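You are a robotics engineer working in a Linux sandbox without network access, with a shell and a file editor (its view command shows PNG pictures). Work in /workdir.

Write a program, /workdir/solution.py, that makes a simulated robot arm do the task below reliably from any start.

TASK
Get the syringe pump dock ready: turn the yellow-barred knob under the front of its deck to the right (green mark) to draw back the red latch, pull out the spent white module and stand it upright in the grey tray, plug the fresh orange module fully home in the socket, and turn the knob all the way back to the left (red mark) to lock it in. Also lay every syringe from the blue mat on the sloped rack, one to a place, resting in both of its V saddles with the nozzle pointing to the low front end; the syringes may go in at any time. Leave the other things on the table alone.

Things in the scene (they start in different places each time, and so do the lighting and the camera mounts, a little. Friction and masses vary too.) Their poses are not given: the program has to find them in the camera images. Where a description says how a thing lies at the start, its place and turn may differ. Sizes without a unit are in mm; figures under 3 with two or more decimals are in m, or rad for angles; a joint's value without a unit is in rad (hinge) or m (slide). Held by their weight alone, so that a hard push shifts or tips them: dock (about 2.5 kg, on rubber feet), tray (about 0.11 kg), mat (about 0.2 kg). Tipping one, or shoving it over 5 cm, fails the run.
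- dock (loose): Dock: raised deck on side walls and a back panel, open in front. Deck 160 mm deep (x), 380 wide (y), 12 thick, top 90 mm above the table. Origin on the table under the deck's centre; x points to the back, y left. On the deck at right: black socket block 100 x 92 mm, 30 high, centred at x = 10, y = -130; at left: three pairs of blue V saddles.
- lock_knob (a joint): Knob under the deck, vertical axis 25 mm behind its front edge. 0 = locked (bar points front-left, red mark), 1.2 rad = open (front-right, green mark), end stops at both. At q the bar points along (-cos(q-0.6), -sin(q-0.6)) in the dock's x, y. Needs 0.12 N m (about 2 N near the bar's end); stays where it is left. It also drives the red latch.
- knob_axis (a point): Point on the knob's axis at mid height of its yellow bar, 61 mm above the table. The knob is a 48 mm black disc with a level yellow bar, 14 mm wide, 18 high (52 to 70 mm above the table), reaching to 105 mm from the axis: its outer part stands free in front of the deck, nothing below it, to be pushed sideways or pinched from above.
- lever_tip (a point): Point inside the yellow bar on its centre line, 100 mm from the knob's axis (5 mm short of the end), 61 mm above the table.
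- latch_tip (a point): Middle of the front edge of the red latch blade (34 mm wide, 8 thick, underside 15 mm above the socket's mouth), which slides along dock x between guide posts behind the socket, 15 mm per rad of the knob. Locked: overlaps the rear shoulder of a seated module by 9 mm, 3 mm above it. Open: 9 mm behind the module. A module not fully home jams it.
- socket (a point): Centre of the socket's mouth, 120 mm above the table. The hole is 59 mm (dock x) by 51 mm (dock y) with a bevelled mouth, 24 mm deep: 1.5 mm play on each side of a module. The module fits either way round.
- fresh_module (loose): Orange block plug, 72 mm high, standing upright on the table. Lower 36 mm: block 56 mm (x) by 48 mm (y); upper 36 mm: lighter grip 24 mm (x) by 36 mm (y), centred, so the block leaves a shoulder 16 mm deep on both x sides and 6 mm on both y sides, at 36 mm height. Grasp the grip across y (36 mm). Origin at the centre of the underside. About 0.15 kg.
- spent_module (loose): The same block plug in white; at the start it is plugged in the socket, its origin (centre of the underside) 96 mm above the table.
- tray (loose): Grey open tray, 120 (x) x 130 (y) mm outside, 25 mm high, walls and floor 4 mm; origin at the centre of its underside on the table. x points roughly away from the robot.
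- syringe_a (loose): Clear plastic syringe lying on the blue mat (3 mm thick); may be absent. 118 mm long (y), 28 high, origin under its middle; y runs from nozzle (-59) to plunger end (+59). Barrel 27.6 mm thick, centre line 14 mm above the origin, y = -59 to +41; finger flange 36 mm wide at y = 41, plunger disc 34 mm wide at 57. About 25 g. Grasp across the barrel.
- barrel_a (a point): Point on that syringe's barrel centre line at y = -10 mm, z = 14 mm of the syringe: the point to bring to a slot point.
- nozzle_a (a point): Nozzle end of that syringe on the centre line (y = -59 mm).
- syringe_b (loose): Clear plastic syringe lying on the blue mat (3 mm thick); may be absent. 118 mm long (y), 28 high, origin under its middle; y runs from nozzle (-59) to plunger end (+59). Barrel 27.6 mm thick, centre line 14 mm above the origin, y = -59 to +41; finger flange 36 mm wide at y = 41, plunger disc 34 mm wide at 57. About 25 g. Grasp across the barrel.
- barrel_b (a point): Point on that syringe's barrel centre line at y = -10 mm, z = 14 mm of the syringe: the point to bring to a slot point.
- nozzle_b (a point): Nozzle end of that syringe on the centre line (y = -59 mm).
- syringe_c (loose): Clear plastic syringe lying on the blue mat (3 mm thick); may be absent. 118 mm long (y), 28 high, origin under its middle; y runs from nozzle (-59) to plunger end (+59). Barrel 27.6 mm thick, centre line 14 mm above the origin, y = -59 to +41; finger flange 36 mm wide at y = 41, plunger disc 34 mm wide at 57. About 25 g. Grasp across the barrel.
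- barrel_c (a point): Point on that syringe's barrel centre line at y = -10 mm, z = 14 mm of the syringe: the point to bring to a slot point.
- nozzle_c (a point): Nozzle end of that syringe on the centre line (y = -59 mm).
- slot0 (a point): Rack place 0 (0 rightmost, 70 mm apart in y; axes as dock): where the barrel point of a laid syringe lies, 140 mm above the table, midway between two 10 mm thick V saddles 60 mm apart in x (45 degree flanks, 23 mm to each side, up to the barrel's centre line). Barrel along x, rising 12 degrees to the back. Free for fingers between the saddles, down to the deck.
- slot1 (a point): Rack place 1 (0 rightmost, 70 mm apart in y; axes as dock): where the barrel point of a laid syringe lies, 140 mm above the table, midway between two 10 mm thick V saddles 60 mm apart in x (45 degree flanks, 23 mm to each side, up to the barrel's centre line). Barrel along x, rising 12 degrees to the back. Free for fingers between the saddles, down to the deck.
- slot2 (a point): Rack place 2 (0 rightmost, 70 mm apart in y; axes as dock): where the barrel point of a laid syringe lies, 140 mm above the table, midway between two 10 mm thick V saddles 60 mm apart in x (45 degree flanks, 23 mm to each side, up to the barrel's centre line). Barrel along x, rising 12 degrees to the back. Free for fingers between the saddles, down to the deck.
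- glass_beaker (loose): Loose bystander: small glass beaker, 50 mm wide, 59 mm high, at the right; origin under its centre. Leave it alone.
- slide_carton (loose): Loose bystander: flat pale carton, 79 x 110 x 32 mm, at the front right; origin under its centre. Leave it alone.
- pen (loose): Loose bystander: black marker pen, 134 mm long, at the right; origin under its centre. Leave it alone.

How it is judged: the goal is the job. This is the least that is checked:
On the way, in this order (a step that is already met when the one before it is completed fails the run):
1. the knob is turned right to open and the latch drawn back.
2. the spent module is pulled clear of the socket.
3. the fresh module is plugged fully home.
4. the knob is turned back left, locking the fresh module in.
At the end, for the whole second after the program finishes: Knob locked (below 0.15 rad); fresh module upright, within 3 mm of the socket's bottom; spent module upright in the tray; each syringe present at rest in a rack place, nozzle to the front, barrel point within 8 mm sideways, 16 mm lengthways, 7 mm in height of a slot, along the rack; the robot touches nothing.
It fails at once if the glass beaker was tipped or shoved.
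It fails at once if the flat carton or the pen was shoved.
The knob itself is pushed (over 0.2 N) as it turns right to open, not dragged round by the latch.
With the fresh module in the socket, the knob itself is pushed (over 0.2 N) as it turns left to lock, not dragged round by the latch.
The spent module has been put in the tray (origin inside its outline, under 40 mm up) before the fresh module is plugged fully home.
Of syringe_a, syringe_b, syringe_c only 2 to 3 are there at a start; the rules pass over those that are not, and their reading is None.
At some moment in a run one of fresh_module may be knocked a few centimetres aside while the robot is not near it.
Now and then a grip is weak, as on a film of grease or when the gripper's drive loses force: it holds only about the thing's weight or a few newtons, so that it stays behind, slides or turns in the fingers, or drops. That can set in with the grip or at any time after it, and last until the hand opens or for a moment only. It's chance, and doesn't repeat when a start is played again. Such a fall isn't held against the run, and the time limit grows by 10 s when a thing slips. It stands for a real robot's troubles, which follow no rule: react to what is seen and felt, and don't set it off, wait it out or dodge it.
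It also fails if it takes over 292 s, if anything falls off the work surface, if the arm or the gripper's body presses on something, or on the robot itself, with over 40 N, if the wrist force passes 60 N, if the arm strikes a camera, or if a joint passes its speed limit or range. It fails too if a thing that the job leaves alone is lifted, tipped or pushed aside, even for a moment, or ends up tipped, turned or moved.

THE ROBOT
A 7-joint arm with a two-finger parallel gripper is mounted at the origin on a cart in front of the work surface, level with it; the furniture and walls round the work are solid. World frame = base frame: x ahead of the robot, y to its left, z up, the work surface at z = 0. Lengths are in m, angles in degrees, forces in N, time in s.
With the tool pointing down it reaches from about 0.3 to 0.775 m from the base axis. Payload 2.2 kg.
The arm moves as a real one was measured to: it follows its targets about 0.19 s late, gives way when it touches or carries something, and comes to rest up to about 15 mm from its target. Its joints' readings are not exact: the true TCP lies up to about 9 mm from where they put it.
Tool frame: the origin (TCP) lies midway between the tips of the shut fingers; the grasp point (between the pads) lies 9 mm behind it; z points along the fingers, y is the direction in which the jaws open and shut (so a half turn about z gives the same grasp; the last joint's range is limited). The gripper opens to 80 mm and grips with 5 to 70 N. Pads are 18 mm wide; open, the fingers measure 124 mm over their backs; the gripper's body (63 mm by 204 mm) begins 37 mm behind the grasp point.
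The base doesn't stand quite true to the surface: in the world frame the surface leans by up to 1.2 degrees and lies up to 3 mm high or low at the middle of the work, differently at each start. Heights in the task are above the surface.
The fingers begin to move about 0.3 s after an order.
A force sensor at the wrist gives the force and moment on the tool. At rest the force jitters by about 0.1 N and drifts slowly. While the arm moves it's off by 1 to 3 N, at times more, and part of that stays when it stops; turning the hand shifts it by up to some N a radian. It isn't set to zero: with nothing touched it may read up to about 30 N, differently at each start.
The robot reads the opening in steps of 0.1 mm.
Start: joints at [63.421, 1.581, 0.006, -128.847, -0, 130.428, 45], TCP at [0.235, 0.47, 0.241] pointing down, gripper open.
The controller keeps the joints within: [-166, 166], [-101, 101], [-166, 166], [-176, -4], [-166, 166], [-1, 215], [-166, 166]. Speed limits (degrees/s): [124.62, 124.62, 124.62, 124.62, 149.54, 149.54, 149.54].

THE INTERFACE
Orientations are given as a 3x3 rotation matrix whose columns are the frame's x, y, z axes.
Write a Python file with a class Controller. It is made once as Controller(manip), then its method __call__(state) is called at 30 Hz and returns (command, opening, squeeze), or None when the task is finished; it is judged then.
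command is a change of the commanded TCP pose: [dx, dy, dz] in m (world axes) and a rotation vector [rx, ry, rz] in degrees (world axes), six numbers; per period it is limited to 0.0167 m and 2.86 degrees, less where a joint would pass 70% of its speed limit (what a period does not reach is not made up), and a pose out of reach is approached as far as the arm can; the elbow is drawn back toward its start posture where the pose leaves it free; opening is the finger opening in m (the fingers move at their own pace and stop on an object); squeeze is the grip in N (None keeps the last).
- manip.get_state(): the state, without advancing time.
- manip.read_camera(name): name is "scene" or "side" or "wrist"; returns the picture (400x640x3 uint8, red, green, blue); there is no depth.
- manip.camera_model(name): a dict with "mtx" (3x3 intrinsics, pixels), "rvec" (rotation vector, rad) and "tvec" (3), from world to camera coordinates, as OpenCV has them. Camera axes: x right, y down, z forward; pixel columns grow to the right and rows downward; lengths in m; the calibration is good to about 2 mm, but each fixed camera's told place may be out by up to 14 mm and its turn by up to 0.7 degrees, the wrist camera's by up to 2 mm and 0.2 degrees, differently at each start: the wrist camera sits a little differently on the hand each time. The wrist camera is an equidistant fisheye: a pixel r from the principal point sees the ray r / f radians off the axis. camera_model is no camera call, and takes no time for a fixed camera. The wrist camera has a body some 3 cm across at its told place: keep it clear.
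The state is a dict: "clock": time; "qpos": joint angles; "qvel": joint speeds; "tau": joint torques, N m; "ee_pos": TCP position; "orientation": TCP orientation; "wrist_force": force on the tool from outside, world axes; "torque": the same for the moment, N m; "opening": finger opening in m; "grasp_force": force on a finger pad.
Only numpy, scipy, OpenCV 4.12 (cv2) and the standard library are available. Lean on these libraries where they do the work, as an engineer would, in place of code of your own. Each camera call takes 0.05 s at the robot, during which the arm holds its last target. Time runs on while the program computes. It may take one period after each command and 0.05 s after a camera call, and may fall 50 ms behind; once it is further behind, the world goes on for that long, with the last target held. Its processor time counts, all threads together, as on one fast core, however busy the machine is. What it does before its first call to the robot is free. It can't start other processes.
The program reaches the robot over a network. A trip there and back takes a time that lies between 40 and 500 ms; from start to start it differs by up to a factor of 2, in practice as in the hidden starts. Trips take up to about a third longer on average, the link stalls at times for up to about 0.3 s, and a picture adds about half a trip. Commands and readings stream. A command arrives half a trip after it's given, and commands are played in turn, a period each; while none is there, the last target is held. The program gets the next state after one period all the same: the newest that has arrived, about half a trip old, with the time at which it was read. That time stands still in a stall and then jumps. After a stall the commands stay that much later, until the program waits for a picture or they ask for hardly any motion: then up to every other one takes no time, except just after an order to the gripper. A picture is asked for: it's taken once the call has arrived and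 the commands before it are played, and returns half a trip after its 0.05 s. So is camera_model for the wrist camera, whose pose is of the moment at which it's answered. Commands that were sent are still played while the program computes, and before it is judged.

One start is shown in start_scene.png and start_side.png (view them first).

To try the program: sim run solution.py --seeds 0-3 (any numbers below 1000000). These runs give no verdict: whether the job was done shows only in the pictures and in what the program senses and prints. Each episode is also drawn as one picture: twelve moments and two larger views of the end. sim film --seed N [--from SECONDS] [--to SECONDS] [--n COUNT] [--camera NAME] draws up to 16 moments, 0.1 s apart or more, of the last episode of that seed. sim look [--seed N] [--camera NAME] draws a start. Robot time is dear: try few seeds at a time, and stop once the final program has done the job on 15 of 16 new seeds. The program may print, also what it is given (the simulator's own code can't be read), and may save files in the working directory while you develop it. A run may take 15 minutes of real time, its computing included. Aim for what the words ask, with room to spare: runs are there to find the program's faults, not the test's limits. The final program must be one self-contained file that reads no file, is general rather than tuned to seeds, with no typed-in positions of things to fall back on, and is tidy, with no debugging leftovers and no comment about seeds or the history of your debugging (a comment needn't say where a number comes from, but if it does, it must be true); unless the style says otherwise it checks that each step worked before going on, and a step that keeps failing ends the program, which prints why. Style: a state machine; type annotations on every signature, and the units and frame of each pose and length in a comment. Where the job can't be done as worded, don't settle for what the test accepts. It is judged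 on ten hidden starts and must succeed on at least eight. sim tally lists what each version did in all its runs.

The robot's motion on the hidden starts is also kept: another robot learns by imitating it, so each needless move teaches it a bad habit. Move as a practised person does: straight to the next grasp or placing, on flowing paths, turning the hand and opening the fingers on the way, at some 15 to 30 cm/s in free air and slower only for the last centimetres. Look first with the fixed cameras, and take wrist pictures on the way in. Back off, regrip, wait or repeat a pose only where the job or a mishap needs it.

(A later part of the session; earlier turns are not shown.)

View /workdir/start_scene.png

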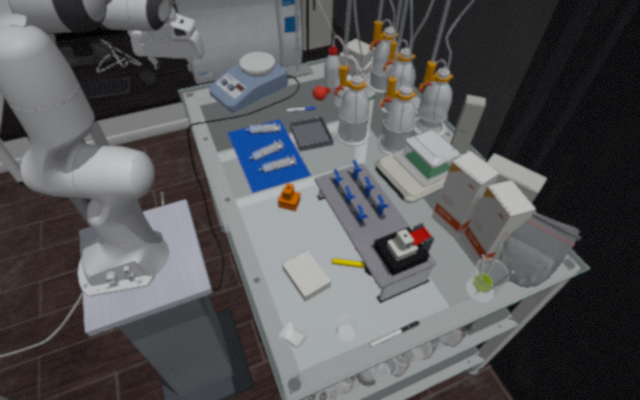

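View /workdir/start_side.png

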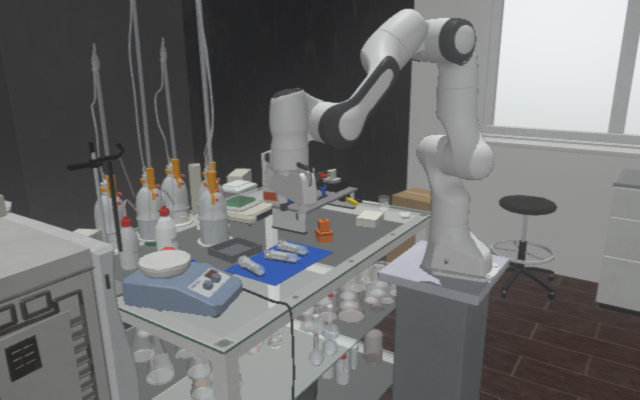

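```bash
cd /workdir; sed -i 's#src/\[0-3\]\*.py#src/[0-4]*.py#' dev/lib.py; cat > dev/rv.py <<'E'
import os
exec(open('/workdir/dev/lib.py').read()); exec(open('/workdir/dev/plot.py').read())
def load(name=None):
    f=sorted(glob.glob('/workdir/data/run_*.pkl'),key=os.path.getmtime)[-1] if name in (None,'last') else glob.glob(f'/workdir/data/run_*{name}*.pkl')[0]
    L=pickle.load(open(f,'rb')); L['V']=[View(*v[:5]) for v in L['views']]; L['T']=np.array(L['ticks']); return L
def bestfits(L,i):
    best={}
    for vi,n,g,p,s in L['fits']:
        if vi==i and n and (n not in best or s>best[n][2]): best[n]=(g,p,s)
    return best
def sheet(L,sel=None,out='/workdir/data/z.png',n=4,s=.75):
    ims=[]
    for i,v in enumerate(L['V']):
        if (sel and i not in sel) or (not sel and v.hand is None): continue
        b=bestfits(L,i); im=draw(v,[(globals()[k],x[1]) for k,x in b.items()],1)
        cv2.putText(im,f"{i} t={L['views'][i][5]:.1f} "+' '.join(f'{k}:{x[2]:.2f}' for k,x in b.items()),(4,18),0,.6,(0,255,255),2); ims.append(cv2.resize(im,None,fx=s,fy=s,interpolation=cv2.INTER_AREA))
    cv2.imwrite(out,grid(ims,n))
def table(L):
    for i,v in enumerate(L['V']):
        for k,(g,p,s) in bestfits(L,i).items():
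            print(i,f"t={L['views'][i][5]:.1f} qv={L['views'][i][6]:.0f}",k,f'{s:.2f}',fmt(p),'d',twist_between(g,p)*[1e3,1e3,1e3,57,57,57])
def plots(L,t0=0,t1=1e9,out='/workdir/data/z2.png'):
    T=L['T'];T=T[(T[:,0]>=t0)&(T[:,0]<=t1)];t=T[:,0]
    sp=np.linalg.norm(np.gradient(T[:,7:10],axis=0),axis=1)/np.maximum(np.gradient(t),.03)
    cv2.imwrite(out,np.vstack([panel(t,np.c_[T[:,3],T[:,9],sp],'aim z, z, speed',h=200),panel(t,(T[:,7:10]-T[:,1:4])*1e3,'err mm',lim=(-8,8),h=200),panel(t,T[:,10:13]-T[:,4:7],'err deg',lim=(-3,3),h=120),panel(t,T[:,13:16]*1e3,'bias',h=120),panel(t,T[:,19:22],'force',h=200),panel(t,np.c_[T[:,22]*1e3,T[:,23]],'opening, grip',h=120)]))
if __name__=='__main__':
    L=load(sys.argv[1] if len(sys.argv)>1 else None); table(L); sheet(L); plots(L,*map(float,sys.argv[2:4])); print('trip',L['end']['trip'],'slow ticks',[(round(r[0],1),round(r[24],2)) for r in L['T'].tolist() if r[24]>.08])
E
python3 dev/rv.py
```

View /workdir/data/z.png

View /workdir/data/z2.png

```text
0 t=0.1 qv=0 DOCK 0.78 [ 616.31 -110.47    0.44] [ 3.3  -0.01  0.26] d [-0.39 -0.88  0.44  0.26 -0.02 -1.69]
0 t=0.1 qv=0 TRAY 0.90 [627.69 315.48   0.52] [-3.98 -0.03  0.21] d [-2.31 -0.52  0.08  0.21 -0.04 -3.96]
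0 t=0.1 qv=0 FRESH 0.84 [444.67  51.07  -0.11] [96.33 -0.01 -0.01] d [ 2.53 -0.01 -0.11 -0.01 -0.01  6.3 ]
0 t=0.1 qv=0 SYRINGE 0.94 [412.94 207.4   17.24] [-53.1    0.09   0.01] d [-1.57  1.44  0.24  0.01  0.09  2.55]
1 t=4.9 qv=6 DOCK 0.83 [ 621.86 -121.57    6.78] [ 4.16 -1.06  0.29] d [  4.91 -11.37   6.4    0.03  -1.03   0.86]
3 t=10.5 qv=3 DOCK 0.83 [ 621.99 -127.81    5.25] [ 5.14 -0.83  0.05] d [-0.36 -6.24 -1.5  -0.22  0.23  0.97]
3 t=10.5 qv=3 SPENT 0.86 [ 642.34 -256.85  102.6 ] [ 5.41 -0.79 -0.2 ] d [ 0.13 -0.26  1.33 -0.25  0.04  0.27]
4 t=17.5 qv=5 SPENT 0.88 [627.38 305.46  73.52] [176.6    1.49   0.41] d [-0.04 -1.   -0.8   0.37 -0.17  0.19]
4 t=17.5 qv=5 TRAY 0.73 [631.11 299.15   8.64] [-4.09 -0.89  0.13] d [ 0.96  0.9  -1.07 -0.31  0.12 -0.1 ]
5 t=19.9 qv=2 SPENT 0.87 [626.43 302.29  15.28] [175.99   0.8   -0.63] d [-1.   -0.67 -0.19 -0.43 -0.08  0.05]
6 t=19.9 qv=2 FRESH 0.85 [444.77  51.41  -0.12] [98.06  0.03 -0.01] d [  1.75  -0.72  -0.12  -0.01   0.03 -21.83]
7 t=23.1 qv=5 FRESH 0.97 [451.87  34.6    6.67] [98.28 -0.1  -0.74] d [-5.87 -0.82  3.51  0.09 -0.1   0.21]
8 t=28.7 qv=3 FRESH 0.89 [ 652.6  -260.59  155.1 ] [ 4.56 -0.92  0.6 ] d [ 1.49 -1.56  0.72  0.04  0.12  0.15]
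8 t=28.7 qv=3 DOCK 0.78 [ 624.16 -125.91    4.91] [ 4.98 -1.14  0.29] d [ 2.33  1.7  -0.37  0.23 -0.31 -0.15]
trip 0.05 slow ticks [(0.1, 0.56), (12.2, 0.22), (19.6, 0.1)]
```

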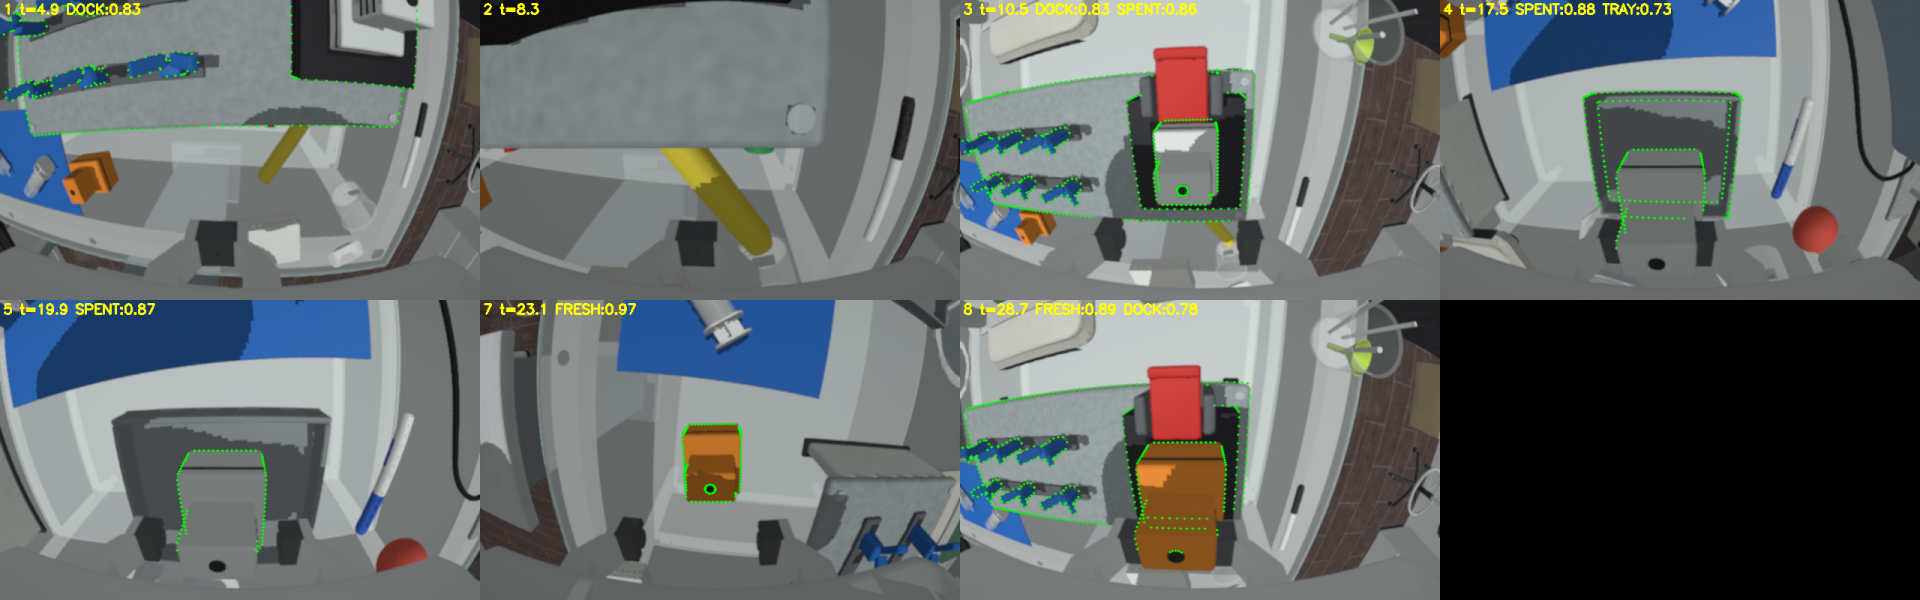

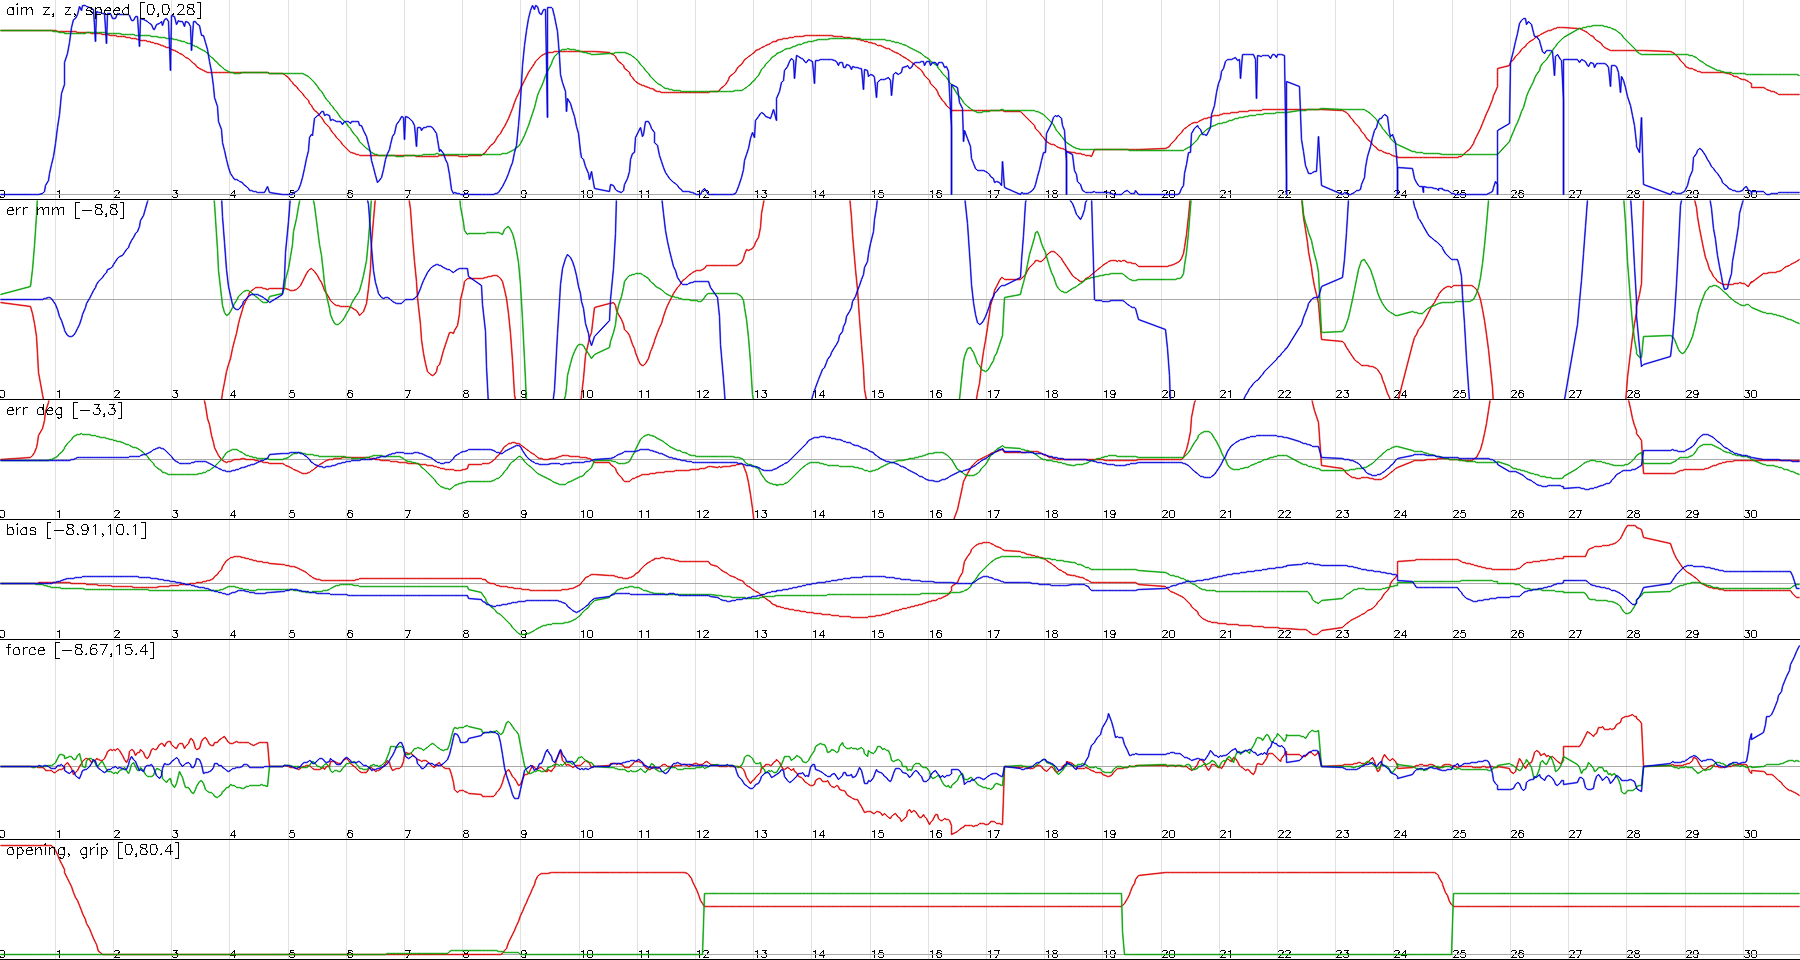

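```bash
cd /workdir; cat > dev/h.py <<'E'
exec(open('dev/rv.py').read().split("if __name__")[0])
L=load();T=L['T']
def H(t): return hand_at(T[np.searchsorted(T[:,0],t),7:13])
g4=inv(L['V'][4].hand)@bestfits(L,4)['SPENT'][1]; g8=inv(L['V'][8].hand)@bestfits(L,8)['FRESH'][1]
print(fmt(g4),fmt(g8))
S=bestfits(L,3)['DOCK'][1]@SEAT
print('spent at grasp',fmt(inv(S)@H(12.2)@g4))
for r in T[(T[:,0]>27.9)][::2]: print(round(r[0],2),fmt(inv(S)@hand_at(r[7:13])@g8),r[19:22],r[32:35],(r[3]-r[9])*1e3)
E
python3 dev/h.py
```

```text
[-2.88  1.   51.35] [  -0.19    0.34 -179.63] [ 1.8   1.56 51.65] [  -0.15   -0.14 -179.96]
spent at grasp [ 0.08 -1.15  0.54] [ 0.08 -0.13 -0.04]
27.91 [-9.98 15.1  83.45] [ 7.03 -0.17 -0.47] [ 6.13 -3.2  -1.77] [ 0.03 -0.26 -0.08] -23.5379726452824
27.98 [-5.1   5.52 76.84] [ 4.61 -0.14 -0.45] [ 6.38 -3.39 -1.81] [ 0.01 -0.26 -0.08] -16.99217691199409
28.06 [-1.73 -1.51 69.25] [ 2.94 -0.   -0.48] [ 6.5  -3.08 -1.59] [-0.02 -0.27 -0.07] -9.451559071053383
28.12 [ 0.07 -5.05 62.61] [ 2.03  0.23 -0.44] [ 6.29 -2.89 -1.93] [ 0.01 -0.25 -0.07] -2.8501132086754257
28.18 [ 1.15 -6.28 58.41] [ 1.6   0.39 -0.39] [ 6.08 -2.49 -2.8 ] [ 0.02 -0.24 -0.07] 1.3259408587595611
28.25 [ 2.87 -6.67 54.13] [ 1.21  0.51 -0.27] [ 5.41 -2.35 -3.1 ] [ 0.06 -0.24 -0.07] 5.573140281767031
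28.76 [10.95 -4.57 53.66] [-0.63 -0.11  0.59] [0.11 0.13 0.42] [ 0.05 -0.23 -0.08] 4.723966448193645
28.82 [11.13 -4.28 53.63] [-0.68 -0.13  0.63] [ 0.12 -0.13  0.54] [ 0.03 -0.22 -0.06] 1.2680323389430703
28.89 [11.2  -4.14 53.6 ] [-0.71 -0.14  0.65] [ 0.13 -0.19  0.52] [ 0.03 -0.22 -0.07] -4.545176444479826
28.96 [11.28 -3.95 53.55] [-0.7  -0.15  0.68] [ 0.17 -0.12  0.63] [ 0.03 -0.2  -0.06] -11.357391557870105
29.02 [11.41 -3.63 53.46] [-0.69 -0.17  0.73] [ 0.31 -0.04  0.75] [ 0.02 -0.19 -0.06] -16.690700145781445
29.08 [11.28 -2.89 52.85] [-0.66 -0.15  0.85] [ 0.44 -0.1   1.14] [-0.01 -0.27 -0.06] -19.122009035079852
29.14 [10.26 -1.72 51.13] [-0.65 -0.01  1.04] [ 1.09 -0.36  1.36] [-0.02 -0.31 -0.08] -19.613256939417095
29.22 [ 7.85  0.28 47.39] [-0.65  0.3   1.35] [ 0.79 -0.87  1.16] [ 0.01 -0.23 -0.07] -18.08737534618132
29.28 [ 5.95  1.78 43.43] [-0.66  0.46  1.55] [-0.1  -0.59  0.69] [ 0.01 -0.23 -0.06] -15.880642511945847
29.36 [ 4.3   2.83 39.13] [-0.62  0.53  1.62] [-0.41 -0.46  0.82] [ 0.01 -0.24 -0.07] -12.084185340739934
29.42 [ 3.34  3.23 35.85] [-0.54  0.53  1.57] [ 0.05 -0.34  0.88] [ 0.01 -0.23 -0.07] -8.79127889081796
29.49 [ 2.77  3.27 33.11] [-0.46  0.45  1.44] [0.11 0.08 0.78] [ 0.01 -0.23 -0.07] -6.04045838245168
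29.56 [ 2.44  3.06 30.85] [-0.39  0.34  1.27] [-0.    0.55  0.2 ] [ 0.01 -0.23 -0.07] -3.7617623048116497
29.62 [ 2.26  2.68 29.1 ] [-0.33  0.24  1.08] [-0.1   0.34  0.  ] [ 0.02 -0.23 -0.07] -2.0117596114773706
29.68 [ 2.23  2.31 28.02] [-0.29  0.16  0.94] [ 0.02  0.23 -0.11] [ 0.03 -0.24 -0.07] -0.9258396307428862
29.75 [ 2.29  1.88 27.22] [-0.25  0.08  0.79] [0.02 0.09 0.24] [ 0.04 -0.23 -0.07] -1.422200136092705
29.82 [ 2.41  1.49 26.72] [-0.22  0.01  0.68] [0.1  0.34 0.5 ] [ 0.03 -0.23 -0.07] -3.232412103703619
29.89 [ 2.56  1.14 26.36] [-0.2  -0.05  0.57] [0.24 0.16 0.46] [ 0.04 -0.23 -0.07] -5.196643084305396
29.94 [ 2.63  0.96 26.13] [-0.19 -0.08  0.52] [0.26 0.07 0.43] [ 0.05 -0.22 -0.07] -7.290991142637981
30.02 [ 2.64  0.88 25.61] [-0.18 -0.12  0.48] [0.31 0.01 0.55] [ 0.04 -0.23 -0.07] -9.094958797812774
30.08 [ 2.51  0.92 24.8 ] [-0.18 -0.16  0.45] [-0.23 -0.08  1.98] [ 0.12 -0.05 -0.04] -10.617359073955418
30.15 [ 3.03  0.64 24.8 ] [-0.17 -0.28  0.39] [-0.86  0.01  4.15] [ 0.05 -0.17 -0.05] -12.943794915789203
30.15 [ 3.03  0.64 24.8 ] [-0.17 -0.28  0.39] [-0.45 -0.17  3.48] [ 0.05 -0.17 -0.05] -15.272751532376533
30.15 [ 3.03  0.64 24.8 ] [-0.17 -0.28  0.39] [-0.45 -0.17  3.48] [ 0.05 -0.17 -0.05] -17.601708148963862
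30.35 [ 4.05  0.08 24.5 ] [-0.17 -0.56  0.28] [-0.61 -0.02  4.38] [ 0.14 -0.05 -0.05] -19.627630825262838
30.4 [ 4.15  0.01 24.49] [-0.17 -0.59  0.28] [-0.96  0.29  6.29] [ 0.15 -0.04 -0.05] -21.942821886270615
30.49 [ 4.23 -0.04 24.44] [-0.17 -0.62  0.28] [-1.04  0.26  6.65] [ 0.14 -0.01 -0.03] -24.228489638971034
30.56 [ 4.37 -0.12 24.35] [-0.16 -0.66  0.26] [-1.43  0.23  7.73] [ 0.18  0.07 -0.05] -26.461338452974964
30.61 [ 4.52 -0.21 24.29] [-0.16 -0.7   0.24] [-1.83  0.25  8.97] [ 0.22  0.12 -0.04] -28.72589156767341
30.68 [ 4.74 -0.34 24.2 ] [-0.16 -0.76  0.22] [-2.25  0.38 10.09] [ 0.28  0.18 -0.03] -28.635263415768275
30.75 [ 4.99 -0.5  24.09] [-0.16 -0.84  0.2 ] [-2.81  0.64 11.4 ] [ 0.32  0.24 -0.02] -28.5271912829029
30.82 [ 5.24 -0.65 24.  ] [-0.16 -0.92  0.18] [-3.09  0.76 12.88] [ 0.36  0.29 -0.01] -28.43617778774518
30.88 [ 5.49 -0.81 23.9 ] [-0.16 -1.    0.17] [-3.23  0.7  14.01] [ 0.41  0.34 -0.01] -28.33447192181504
30.96 [ 5.78 -1.01 23.81] [-0.16 -1.09  0.14] [-3.68  0.7  15.41] [0.45 0.39 0.01] -28.24419143026269
```

```bash
cd /workdir; python3 - <<'E'
def sub(p,pairs):
    s=open(p).read()
    for a,b in pairs:
        if isinstance(a,tuple):
            i=s.index(a[0]); j=s.index(a[1],i); s=s[:i]+b+s[j:]
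        else:
            assert a in s,a; s=s.replace(a,b)
    open(p,'w').write(s)
open('dev/edit.py','w').write('''def sub(p,pairs):
    s=open(p).read()
    for a,b in pairs:
        if isinstance(a,tuple):
            i=s.index(a[0]); j=s.index(a[1],i) if a[1] else len(s); s=s[:i]+b+s[j:]
        else:
            assert a in s,a; s=s.replace(a,b)
    open(p,'w').write(s)
''')
sub('src/40_arm.py',[
("ARM_LAG = 0.19         # s by which the arm follows its targets\n","LOOP_DELAY = 0.33      # s from giving a command to reading its effect: the arm's lag and the network\nPICTURE_AGE = 0.09     # s by which a picture is older than the reading that comes back with it\n"),
('class Mishap(Exception):','''class Tracking(Enum):
    """What is done about the arm falling short of its commands."""
    LOOSE = auto()   # nothing: fast travel
    EXACT = auto()   # it is corrected: the hand is free and slow
    FROZEN = auto()  # the correction stays as it is: the hand touches something, or takes a picture


class Mishap(Exception):'''),
(('class Arm:','def camera_pose'),'''class Arm:
    """Streams commands so that the TCP follows aims, and watches the grip and the wrist force."""

    def __init__(self, manip: Any) -> None:
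        self.manip = manip
        self.state: dict[str, Any] = manip.get_state()
        self.readings: deque[dict[str, Any]] = deque([self.state], maxlen=4)
        self.aim = aim_for(self.hand)
        self.sent = self.aim.copy()      # the commanded pose, as an aim
        self.bias = np.zeros(6)          # added to the aim to make up for friction and load
        self.history: deque[Array] = deque(maxlen=45)  # clock (s) and commanded pose
        self.opening = 0.08              # m, as ordered
        self.squeeze = 20.0              # N
        self.held_width: float | None = None  # m, while something is gripped
        self.tare = self.raw_wrench
        model = manip.camera_model("wrist")
        self.wrist_matrix: Array = model["mtx"]
        self.wrist_mount = inv(self.hand) @ camera_pose(model)  # camera in the tool frame, m

    @property
    def clock(self) -> float:
        """Time (s) of the newest reading."""
        return float(self.state["clock"])

    @property
    def hand(self) -> Pose:
        """World pose of the TCP (m) as the joints read."""
        pose = pose_of(self.state["ee_pos"])
        pose[:3, :3] = self.state["orientation"]
        return pose

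    @property
    def measured(self) -> Aim:
        """Where the hand is, as an aim."""
        aim = aim_for(self.hand)
        aim[3] += 360 * round((self.aim[3] - aim[3]) / 360)
        return aim

    @property
    def raw_wrench(self) -> Array:
        """Force (N) and moment about the TCP (N m) in world axes, averaged over the last readings."""
        return np.mean([np.r_[reading["wrist_force"], reading["torque"]] for reading in self.readings], 0)

    @property
    def force(self) -> Array:
        """Force on the tool since it was last zeroed (N, world axes)."""
        return (self.raw_wrench - self.tare)[:3]

    def contact_point(self, depth: float) -> Array:
        """World x, y (m, from the TCP) at which the tool is pushed up, `depth` (m) below the TCP."""
        fx, fy, fz, mx, my, _ = self.raw_wrench - self.tare
        return np.array([-depth * fx - my, mx - depth * fy]) / max(fz, 1.0)

    def zero_force(self) -> None:
        """Take the present force as that of touching nothing."""
        self.tare = self.raw_wrench

    def observe(self, state: dict[str, Any]) -> None:
        """Take in a reading; while the link stalls, the same one comes again."""
        if state["clock"] > self.clock:
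            self.state = state
            self.readings.append(state)

    def correct(self) -> None:
        """Disturbance observer: move the bias towards what the arm falls short of its delayed commands."""
        past = np.array(self.history)
        moments = self.clock - LOOP_DELAY + np.linspace(-0.12, 0.12, 5)
        delayed = np.array([np.interp(moments, past[:, 0], column) for column in past[:, 1:].T])
        # The shortfall along a moving axis is mostly error in the delay, so it is not believed.
        rates = np.ptp(delayed, axis=1) / 0.24 * np.r_[1, 1, 1, [TURN_LENGTH] * 3]
        belief = 1 / (1 + (rates / 0.015) ** 2 + (np.linalg.norm(rates) / 0.14) ** 8)
        limit = np.r_[[0.015] * 3, [3.0] * 3]
        shortfall = np.clip(delayed.mean(1) - self.measured, -limit, limit)
        self.bias += PERIOD / 0.15 * belief * (shortfall - self.bias)

    def tick(self, aim: Aim, tracking: Tracking, guarded: bool = True) -> Steps[None]:
        """One period towards an aim."""
        self.history.append(np.r_[self.clock, self.sent])
        if tracking is Tracking.EXACT:
            self.correct()
        elif tracking is Tracking.LOOSE:
            self.bias *= 0.95
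        change = aim + self.bias - self.sent
        change /= max(1, np.linalg.norm(change[:3]) / 0.016, np.linalg.norm(change[3:]) / 2.7)
        turn = hand_at(self.sent + change)[:3, :3] @ hand_at(self.sent)[:3, :3].T
        self.aim, self.sent = aim, self.sent + change
        yield np.r_[change[:3], Rotation.from_matrix(turn).as_rotvec(degrees=True)], self.opening, self.squeeze
        if self.held_width is not None and self.state["opening"] < self.held_width - 0.006:
            raise Mishap("it slipped out of the fingers")
        if guarded and np.linalg.norm(self.force) > BUMP_FORCE:
            raise Mishap("the hand ran into something")

    def follow(self, path: Path, tracking: Tracking, until: Callable[[], bool] | None = None) -> Steps[bool]:
        """Follow a path; stop early, and return True, when `until` holds."""
        for aim in timed(path):
            yield from self.tick(aim, tracking)
            if until is not None and until():
                return True
        return False

    def hold(self, longest: float, tracking: Tracking, until: Callable[[], bool] | None = None) -> Steps[bool]:
        """Keep the aim for up to `longest` seconds; return True as soon as `until` holds."""
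        for _ in range(round(longest / PERIOD)):
            if until is not None and until():
                return True
            yield from self.tick(self.aim, tracking)
        return False

    def settle(self, tracking: Tracking = Tracking.FROZEN) -> Steps[None]:
        """Let the arm catch up with its aim and all but stop."""
        arrival = self.clock + LOOP_DELAY

        def calm() -> bool:
            first = self.readings[0]
            speed = np.linalg.norm(self.state["ee_pos"] - first["ee_pos"]) / max(self.clock - first["clock"], PERIOD)
            return bool(self.clock > arrival and speed < 0.025 and np.abs(self.state["qvel"]).max() < 8)

        yield from self.hold(1.5, tracking, calm)

    def ease(self) -> None:
        """Aim at the height that the hand has, so that it stops pressing down."""
        self.aim = np.r_[self.aim[:2], self.measured[2], self.aim[3:]]

    def move_fingers(self, opening: float) -> Steps[float]:
        """Order an opening (m) and wait until the fingers have reached it or stopped; return the opening."""
        self.held_width, self.opening, start = None, opening, self.state["opening"]

        def stopped() -> bool:
            now = self.state["opening"]
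            still = abs(now - self.readings[0]["opening"]) < 0.0004
            return abs(now - opening) < 0.003 or (still and abs(now - start) > 0.002)

        yield from self.hold(2.0, Tracking.FROZEN, stopped)
        return float(self.state["opening"])

    def wrist_view(self) -> View:
        """Picture from the wrist camera, posed between the readings before and after it."""
        asked, before = self.clock, self.hand
        image = self.manip.read_camera("wrist")
        self.observe(self.manip.get_state())
        share = min(PICTURE_AGE / max(self.clock - asked, PERIOD), 1.0)
        hand = twisted(self.hand, share * twist_between(self.hand, before))
        return View(image, self.wrist_matrix, hand @ self.wrist_mount, hand, self.state["opening"])

    def fixed_view(self, name: str) -> View:
        """Picture from a fixed camera."""
        model = self.manip.camera_model(name)
        return View(self.manip.read_camera(name), model["mtx"], camera_pose(model))


''')])
sub('src/50_task.py',[
("self.arm.state['clock']","self.arm.clock"),
("self.way_out = 0.0                # m that the hand must back off before it can travel","self.way_out = np.zeros(3)        # m, world axes: straight move that frees the hand for travel"),
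("yield from self.arm.hold(1.0, self.arm.is_calm)","yield from self.arm.settle()"),
(("    def route(","    def pressed"),'''    def route(self, start: Aim, goal: Aim, opening: float) -> Path:
        """The lowest arch between two aims that clears everything with the fingers at an opening (m)."""
        first, last = self.clearance(np.array([start, goal]), opening)
        best, best_margin = None, -np.inf
        for rise, bulge in sorted(product(np.arange(0, 0.21, 0.03), (0, 0.04, 0.08)), key=sum):
            path = arch(start, goal, max(start[2], goal[2]) + rise, bulge)
            aims = path[2:-2:3, :6]
            from_start, from_goal = (np.linalg.norm(aims[:, :2] - end[:2], axis=1) for end in (start, goal))
            needed = np.minimum(CLEARANCE, np.minimum(first + 0.3 * from_start, last + 0.3 * from_goal) - 0.003)
            margin = (self.clearance(aims, opening) - needed).min()
            if margin > best_margin + MM:
                best, best_margin = path, margin
            if margin >= 0:
                break
        return best

    def travel(self, goal: Aim, opening: float | None = None, drop: float = 0.0) -> Steps[None]:
        """One flowing move: out of the last step, over to a goal, and straight down its last `drop` (m).
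        The fingers go to an opening (m) on the way, once they are free."""
        arm, begin = self.arm, self.arm.aim
        free, above = begin + np.r_[self.way_out, 0, 0, 0], raised(goal, drop)
        width = arm.held_width or (arm.opening if opening is None else opening)
        path = np.vstack([leg(begin, free, NEAR_SPEED), self.route(free, above, width), leg(above, goal, NEAR_SPEED)])
        freed, self.way_out = np.linalg.norm(self.way_out), np.zeros(3)
        for aim in timed(path):
            if opening is not None and np.linalg.norm(aim[:3] - begin[:3]) >= freed:
                arm.opening = opening
            landing = np.linalg.norm(aim[:3] - goal[:3]) < drop
            if not landing and drop:
                level = arm.force[2]
            yield from arm.tick(aim, Tracking.EXACT if landing else Tracking.LOOSE)
            if landing and arm.force[2] > level + 9:
                self.way_out = UP * drop
                raise Mishap("the hand landed on something")

'''),
("def clearance(self, aims: Array, but: Thing | None = None)","def clearance(self, aims: Array, opening: float, but: Thing | None = None)"),
("round(self.arm.opening / MM / 2)","round(opening / MM / 2)"),
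("backed_off(aims[index], 0.025)]), thing)","backed_off(aims[index], 0.025)]), grasps[index].width + JAW_SPARE, thing)"),
("MAX_TRIES = 5 ","UP = np.array([0.0, 0.0, 1.0])\nJAW_SPARE = 0.024       # m by which the open jaws are wider than what they take\nMAX_TRIES = 5 "),
(("    def take(","    def pusher"),'''    def take(self, thing: Thing, grasp: Grasp, squeeze: float) -> Steps[None]:
        """Come in to a grasp, close the fingers (N) and check the width gripped."""
        arm, hand = self.arm, thing.pose @ grasp.hand
        self.way_out = -0.04 * hand[:3, 2]
        if (yield from arm.follow(approach(arm.aim, aim_for(hand)), Tracking.EXACT, self.pressed(8))):
            raise Mishap("the fingers landed on something")
        arm.squeeze, arm.opening = squeeze, 0.0
        if (yield from arm.hold(0.4, Tracking.EXACT, self.pressed(8))):
            raise Mishap("the fingers landed on something")
        width = yield from arm.move_fingers(0.0)
        if abs(width - grasp.width) > 0.004:
            raise Mishap(f"the fingers closed to {width / MM:.0f} mm, not {grasp.width / MM:.0f} mm")
        arm.held_width = width
        # The jaws have centred and squared the thing; its place along the other axes is as seen.
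        miss = twist_between(hand, arm.hand) * [1, 0, 1, 0, 1, 0]
        self.grip = inv(twisted(grasp.hand, miss))

    def let_go(self, spare: float = JAW_SPARE) -> Steps[View]:
        """Open the fingers by `spare` (m), and take a picture of how the thing has come to rest."""
        arm = self.arm
        grip, self.grip, self.way_out = self.grip, None, -0.03 * arm.hand[:3, 2]
        yield from arm.move_fingers(min(arm.state["opening"] + spare, 0.08))
        self.thing.pose = arm.hand @ grip
        return arm.wrist_view()

'''),
(("    def push_knob","    # ---- states"),'''    def push_knob(self, stop: float) -> Steps[None]:
        """From beside the bar, sweep it round until its end stop (rad) is felt, and check its angle."""
        arm, sense = self.arm, np.sign(stop - KNOB_OPEN / 2)
        angles = np.linspace(self.knob - sense * PUSH_START, stop - sense * (PUSH_LEAD - 0.22), 40)
        speeds = np.interp(sense * (stop - angles) - PUSH_LEAD, (-0.04, 0.25), (0.018, NEAR_SPEED))
        onward = unit(self.pusher(angles[-1])[:3] - self.pusher(angles[-2])[:3])
        self.way_out = 0.028 * UP - 0.016 * onward
        rest = arm.force
        yield from arm.follow(np.c_[[self.pusher(angle) for angle in angles], speeds], Tracking.FROZEN,
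                              lambda: (rest - arm.force) @ onward > 5)
        self.see_knob(arm.wrist_view())
        if abs(self.knob - stop) > 0.11:
            raise Mishap(f"the knob stopped at {self.knob:.2f} rad")

'''),
("PUSH_LEAD = 0.22        # rad by which the fingers' centre trails the bar they touch\n","PUSH_LEAD = 0.22        # rad by which the fingers' centre trails the bar they touch\nPUSH_START = 0.35       # rad from the bar at which they come down\n"),
("yield from self.arm.follow(self.route(self.pusher(-PUSH_LEAD - 0.13, 0.18), opening=0.0))","yield from self.travel(self.pusher(-PUSH_START, 0.17), opening=0.0)"),
("yield from self.push_knob(approach(self.arm.aim, self.pusher(self.knob - PUSH_LEAD - 0.13), 0.004), KNOB_OPEN)","yield from self.travel(self.pusher(self.knob - PUSH_START), opening=0.0, drop=0.045)\n        yield from self.push_knob(KNOB_OPEN)"),
("yield from self.arm.follow(self.route(backed_off(aim_for(thing.pose @ grasp.hand), 0.06), opening=0.06))","yield from self.travel(backed_off(aim_for(thing.pose @ grasp.hand), 0.06), grasp.width + JAW_SPARE)"),
("self.way_out = 0.045\n","self.way_out = self.dock[:3, 2] * 0.045\n"),
("self.clearance(aims + [0, 0, 0.004, 0, 0, 0])","self.clearance(aims, 0.06)"),
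("yield from arm.follow(self.route(raised(aim_for(self.tray @ spot @ inv(self.grip)), 0.06)))","yield from self.travel(raised(aim_for(self.tray @ spot @ inv(self.grip)), 0.06))"),
("self.let_go(0.06)","self.let_go()"),
(("        near = raised(goal, 0.012)","    def pick_fresh"),'''        lined_up, near = raised(goal, 0.035), raised(goal, 0.008)
        path = np.vstack([leg(arm.aim, lined_up, NEAR_SPEED), leg(lined_up, near, NEAR_SPEED),
                          leg(near, goal, TOUCH_SPEED), leg(goal, raised(goal, -0.018), TOUCH_SPEED / 2)])
        yield from arm.follow(path, Tracking.EXACT, lambda: arm.force[2] > (2.5 if arm.aim[2] < goal[2] else 7.0))
        arm.ease()

'''),
("yield from self.arm.follow(self.route(backed_off(aim_for(thing.pose @ grasp.hand), 0.07), opening=0.06))","yield from self.travel(backed_off(aim_for(thing.pose @ grasp.hand), 0.07), grasp.width + JAW_SPARE)"),
("self.way_out = 0.015","self.way_out = UP * 0.015"),("self.way_out = 0.02\n","self.way_out = UP * 0.02\n"),
(("    def plug_fresh","    def rack_aim"),'''    def plug_fresh(self) -> Steps[State]:
        """Line the held fresh module up with the socket and press it home."""
        arm, thing = self.arm, self.fresh
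        yield from self.travel(raised(self.seat_aim(), SOCKET_DEPTH + 0.014), drop=0.035)
        self.way_out = UP * 0.03
        view = yield from self.look()
        self.see_grip(view)
        self.see_dock(view)
        upward, nudge = np.r_[self.dock[:3, 2], 0, 0, 0], np.zeros(6)

        def offset() -> Array:
            """The module's underside from where it is being put: m, dock axes."""
            return carry(inv(self.dock @ SEAT), (arm.hand @ self.grip)[:3, 3] - nudge[:3])

        for _ in range(4):
            home = self.seat_aim() + nudge
            yield from arm.follow(leg(arm.aim, home + upward * (SOCKET_DEPTH + 0.004), TOUCH_SPEED), Tracking.EXACT)
            yield from arm.hold(2.0, Tracking.EXACT, lambda: np.abs(offset()[:2]).max() < 0.0008 and offset()[2] > SOCKET_DEPTH)
            arm.zero_force()
            print("aligned", offset() / MM)
            for aim in timed(leg(arm.aim, home - upward * 0.025, TOUCH_SPEED)):
                touching = arm.force[2] > 2 or offset()[2] < SOCKET_DEPTH - 0.003
                yield from arm.tick(aim, Tracking.FROZEN if touching else Tracking.EXACT)
                if arm.force[2] > (5 if offset()[2] > SOCKET_DEPTH - 0.005 else 8):
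                    break
            print("pressed", offset() / MM, arm.force, arm.contact_point(self.grip[2, 3]) / MM)
            if offset()[2] < SOCKET_DEPTH - 0.005:
                break
            # It stands on the rim: the moment tells on which side.
            nudge[:2] -= 0.0018 * np.clip(arm.contact_point(self.grip[2, 3]) / 0.022, -1, 1)
            arm.wrist_view()
            arm.ease()
        if offset()[2] > 0.004:
            raise Mishap(f"it jammed {offset()[2] / MM:.0f} mm from home")
        arm.ease()
        view = yield from self.let_go()
        self.see_dock(view)
        self.see_thing(view, thing)
        print("seated", (inv(self.dock @ SEAT) @ thing.pose)[:3, 3] / MM)
        thing.placed = True
        return State.LOCK_KNOB

    def lock_knob(self) -> Steps[State]:
        """Push the bar back to the left."""
        self.thing = None
        yield from self.travel(self.pusher(self.knob + PUSH_START), opening=0.0, drop=0.045)
        yield from self.push_knob(0.0)
        return State.PICK_SYRINGE

'''),
("        self.arm.opening, shut = 0.05, self.arm.opening\n",""),
("yield from self.arm.follow(self.route(backed_off(aim_for(thing.pose @ grasp.hand), 0.07)))","yield from self.travel(backed_off(aim_for(thing.pose @ grasp.hand), 0.07), grasp.width + JAW_SPARE)"),
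("yield from arm.follow(self.route(backed_off(self.rack_aim(place, self.grip), 0.05)))","yield from self.travel(backed_off(self.rack_aim(place, self.grip), 0.05))"),
("self.grip)), self.pressed(5))\n        yield from arm.hold(0.2)\n        view = yield from self.let_go(0.05)","self.grip)), Tracking.EXACT, self.pressed(5))\n        yield from arm.hold(0.2, Tracking.FROZEN)\n        view = yield from self.let_go(0.018)"),
("        thing.placed = True\n        return State.INSPECT","        print('laid', twist_between(self.dock @ RACK_PLACES[place], thing.pose) * [1e3, 1e3, 1e3, 57, 57, 57])\n        thing.placed = True\n        return State.INSPECT"),
("0.09), FREE_SPEED))","0.09), FREE_SPEED), Tracking.LOOSE)"),
("self.arm.hold(0.1)","self.arm.hold(0.1, Tracking.FROZEN)"),
("        if abs(self.knob - stop) > 0.11:","        print('knob', self.knob)\n        if abs(self.knob - stop) > 0.11:"),
])
sub('dev/hooks.py',[("trip=a.trip","trip=0"),("_View=View;","np.set_printoptions(precision=2,suppress=True)\n_View=View;")])
E
sh build.sh; time sim run dev/logged.py --seeds 0; python3 dev/rv.py
```

View /workdir/data/z.png

View /workdir/data/z2.png

```text
seed 0: ran (41.9 s, 0.32 s of it while the program computed)
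  peaks (forces smoothed over 0.04 s; joint_speed as a share of its limit): {'wrist_N': 12.68, 'joint_speed': 0.35}
  printed:
      0.1 s SURVEY
      4.2 s OPEN_KNOB
    knob 1.1893512826193833
      7.1 s PICK_SPENT
     11.0 s STOW_SPENT
     18.0 s PICK_FRESH
     23.2 s PLUG_FRESH
    aligned [ 0.72 -0.28 27.63]
    pressed [-0.87  0.93 23.49] [0.73 0.05 5.1 ] [-2.39 10.33]
    aligned [-0.01 -0.85 25.17]
    pressed [ 0.58 -0.03 22.75] [ 0.67 -0.08  5.52] [-3.61 -4.68]
    aligned [ 1.39 -0.45 25.24]
    pressed [-3.3   1.3  23.25] [-0.65  0.24  5.18] [-38.93   5.23]
    aligned [ 0.19  0.02 24.26]
    pressed [ 0.39  0.11 22.58] [ 0.68 -0.07  5.41] [-9.17 -2.25]
     40.4 s fresh module: it jammed 22 mm from home
     40.4 s RECOVER
     40.5 s FAILED
    log /workdir/data/run_216757517_2398.pkl
seed 0 drawn, picture: /workdir/pics/film_5_0.png
1 run
0 t=0.1 qv=0 DOCK 0.78 [ 616.31 -110.47    0.44] [ 3.3  -0.01  0.26] d [-0.39 -0.88  0.44  0.26 -0.02 -1.69]
0 t=0.1 qv=0 TRAY 0.90 [627.69 315.48   0.52] [-3.98 -0.03  0.21] d [-2.31 -0.52  0.08  0.21 -0.04 -3.96]
0 t=0.1 qv=0 FRESH 0.84 [444.67  51.07  -0.11] [96.33 -0.01 -0.01] d [ 2.53 -0.01 -0.11 -0.01 -0.01  6.3 ]
0 t=0.1 qv=0 SYRINGE 0.94 [412.94 207.4   17.24] [-53.1    0.09   0.01] d [-1.57  1.44  0.24  0.01  0.09  2.55]
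1 t=4.2 qv=7 DOCK 0.79 [ 621.57 -121.23    6.69] [ 4.12 -1.12  0.56] d [  4.64 -11.02   6.3    0.31  -1.1    0.82]
3 t=9.2 qv=1 DOCK 0.83 [ 620.77 -124.78    4.76] [ 4.27 -0.91  0.06] d [-1.1  -3.51 -1.88 -0.5   0.21  0.14]
3 t=9.2 qv=1 SPENT 0.86 [ 639.13 -253.95  102.12] [ 4.26 -0.95 -0.09] d [ 0.24 -0.07  1.35 -0.15 -0.03 -0.02]
4 t=15.8 qv=5 SPENT 0.87 [618.32 301.55  72.4 ] [175.35   0.32  -0.09] d [ 0.97 -1.13 -0.43  0.23 -0.08  0.03]
4 t=15.8 qv=5 TRAY 0.72 [631.29 298.68   9.02] [-3.95 -1.12  0.68] d [-0.01  0.06 -2.65 -0.04 -0.08 -2.94]
5 t=18.0 qv=2 SPENT 0.89 [623.96 300.56  15.33] [176.08   0.93  -0.57] d [ 0.35 -0.38  1.01  0.26 -0.25  0.02]
6 t=18.0 qv=2 FRESH 0.84 [444.67  51.23  -0.08] [96.2   0.01 -0.  ] d [ 1.97  0.61 -0.08 -0.    0.01  6.17]
7 t=21.1 qv=3 FRESH 0.90 [452.27  35.1    6.01] [99.29 -0.28 -0.73] d [-5.58 -1.84  3.57  0.19 -0.29  3.06]
8 t=27.2 qv=2 FRESH 0.90 [ 638.33 -253.52  137.51] [4.7  0.37 1.25] d [ 1.29 -1.23  1.39  0.41  0.32  0.24]
8 t=27.2 qv=2 DOCK 0.79 [ 620.4  -123.86    4.2 ] [ 4.3  -0.95  0.17] d [-0.3   0.95 -0.55  0.11 -0.03  0.03]
trip 0 slow ticks [(0.1, 0.51), (11.0, 0.2), (17.8, 0.08)]

real	1m44.015s
user	0m0.035s
sys	0m0.014s
```

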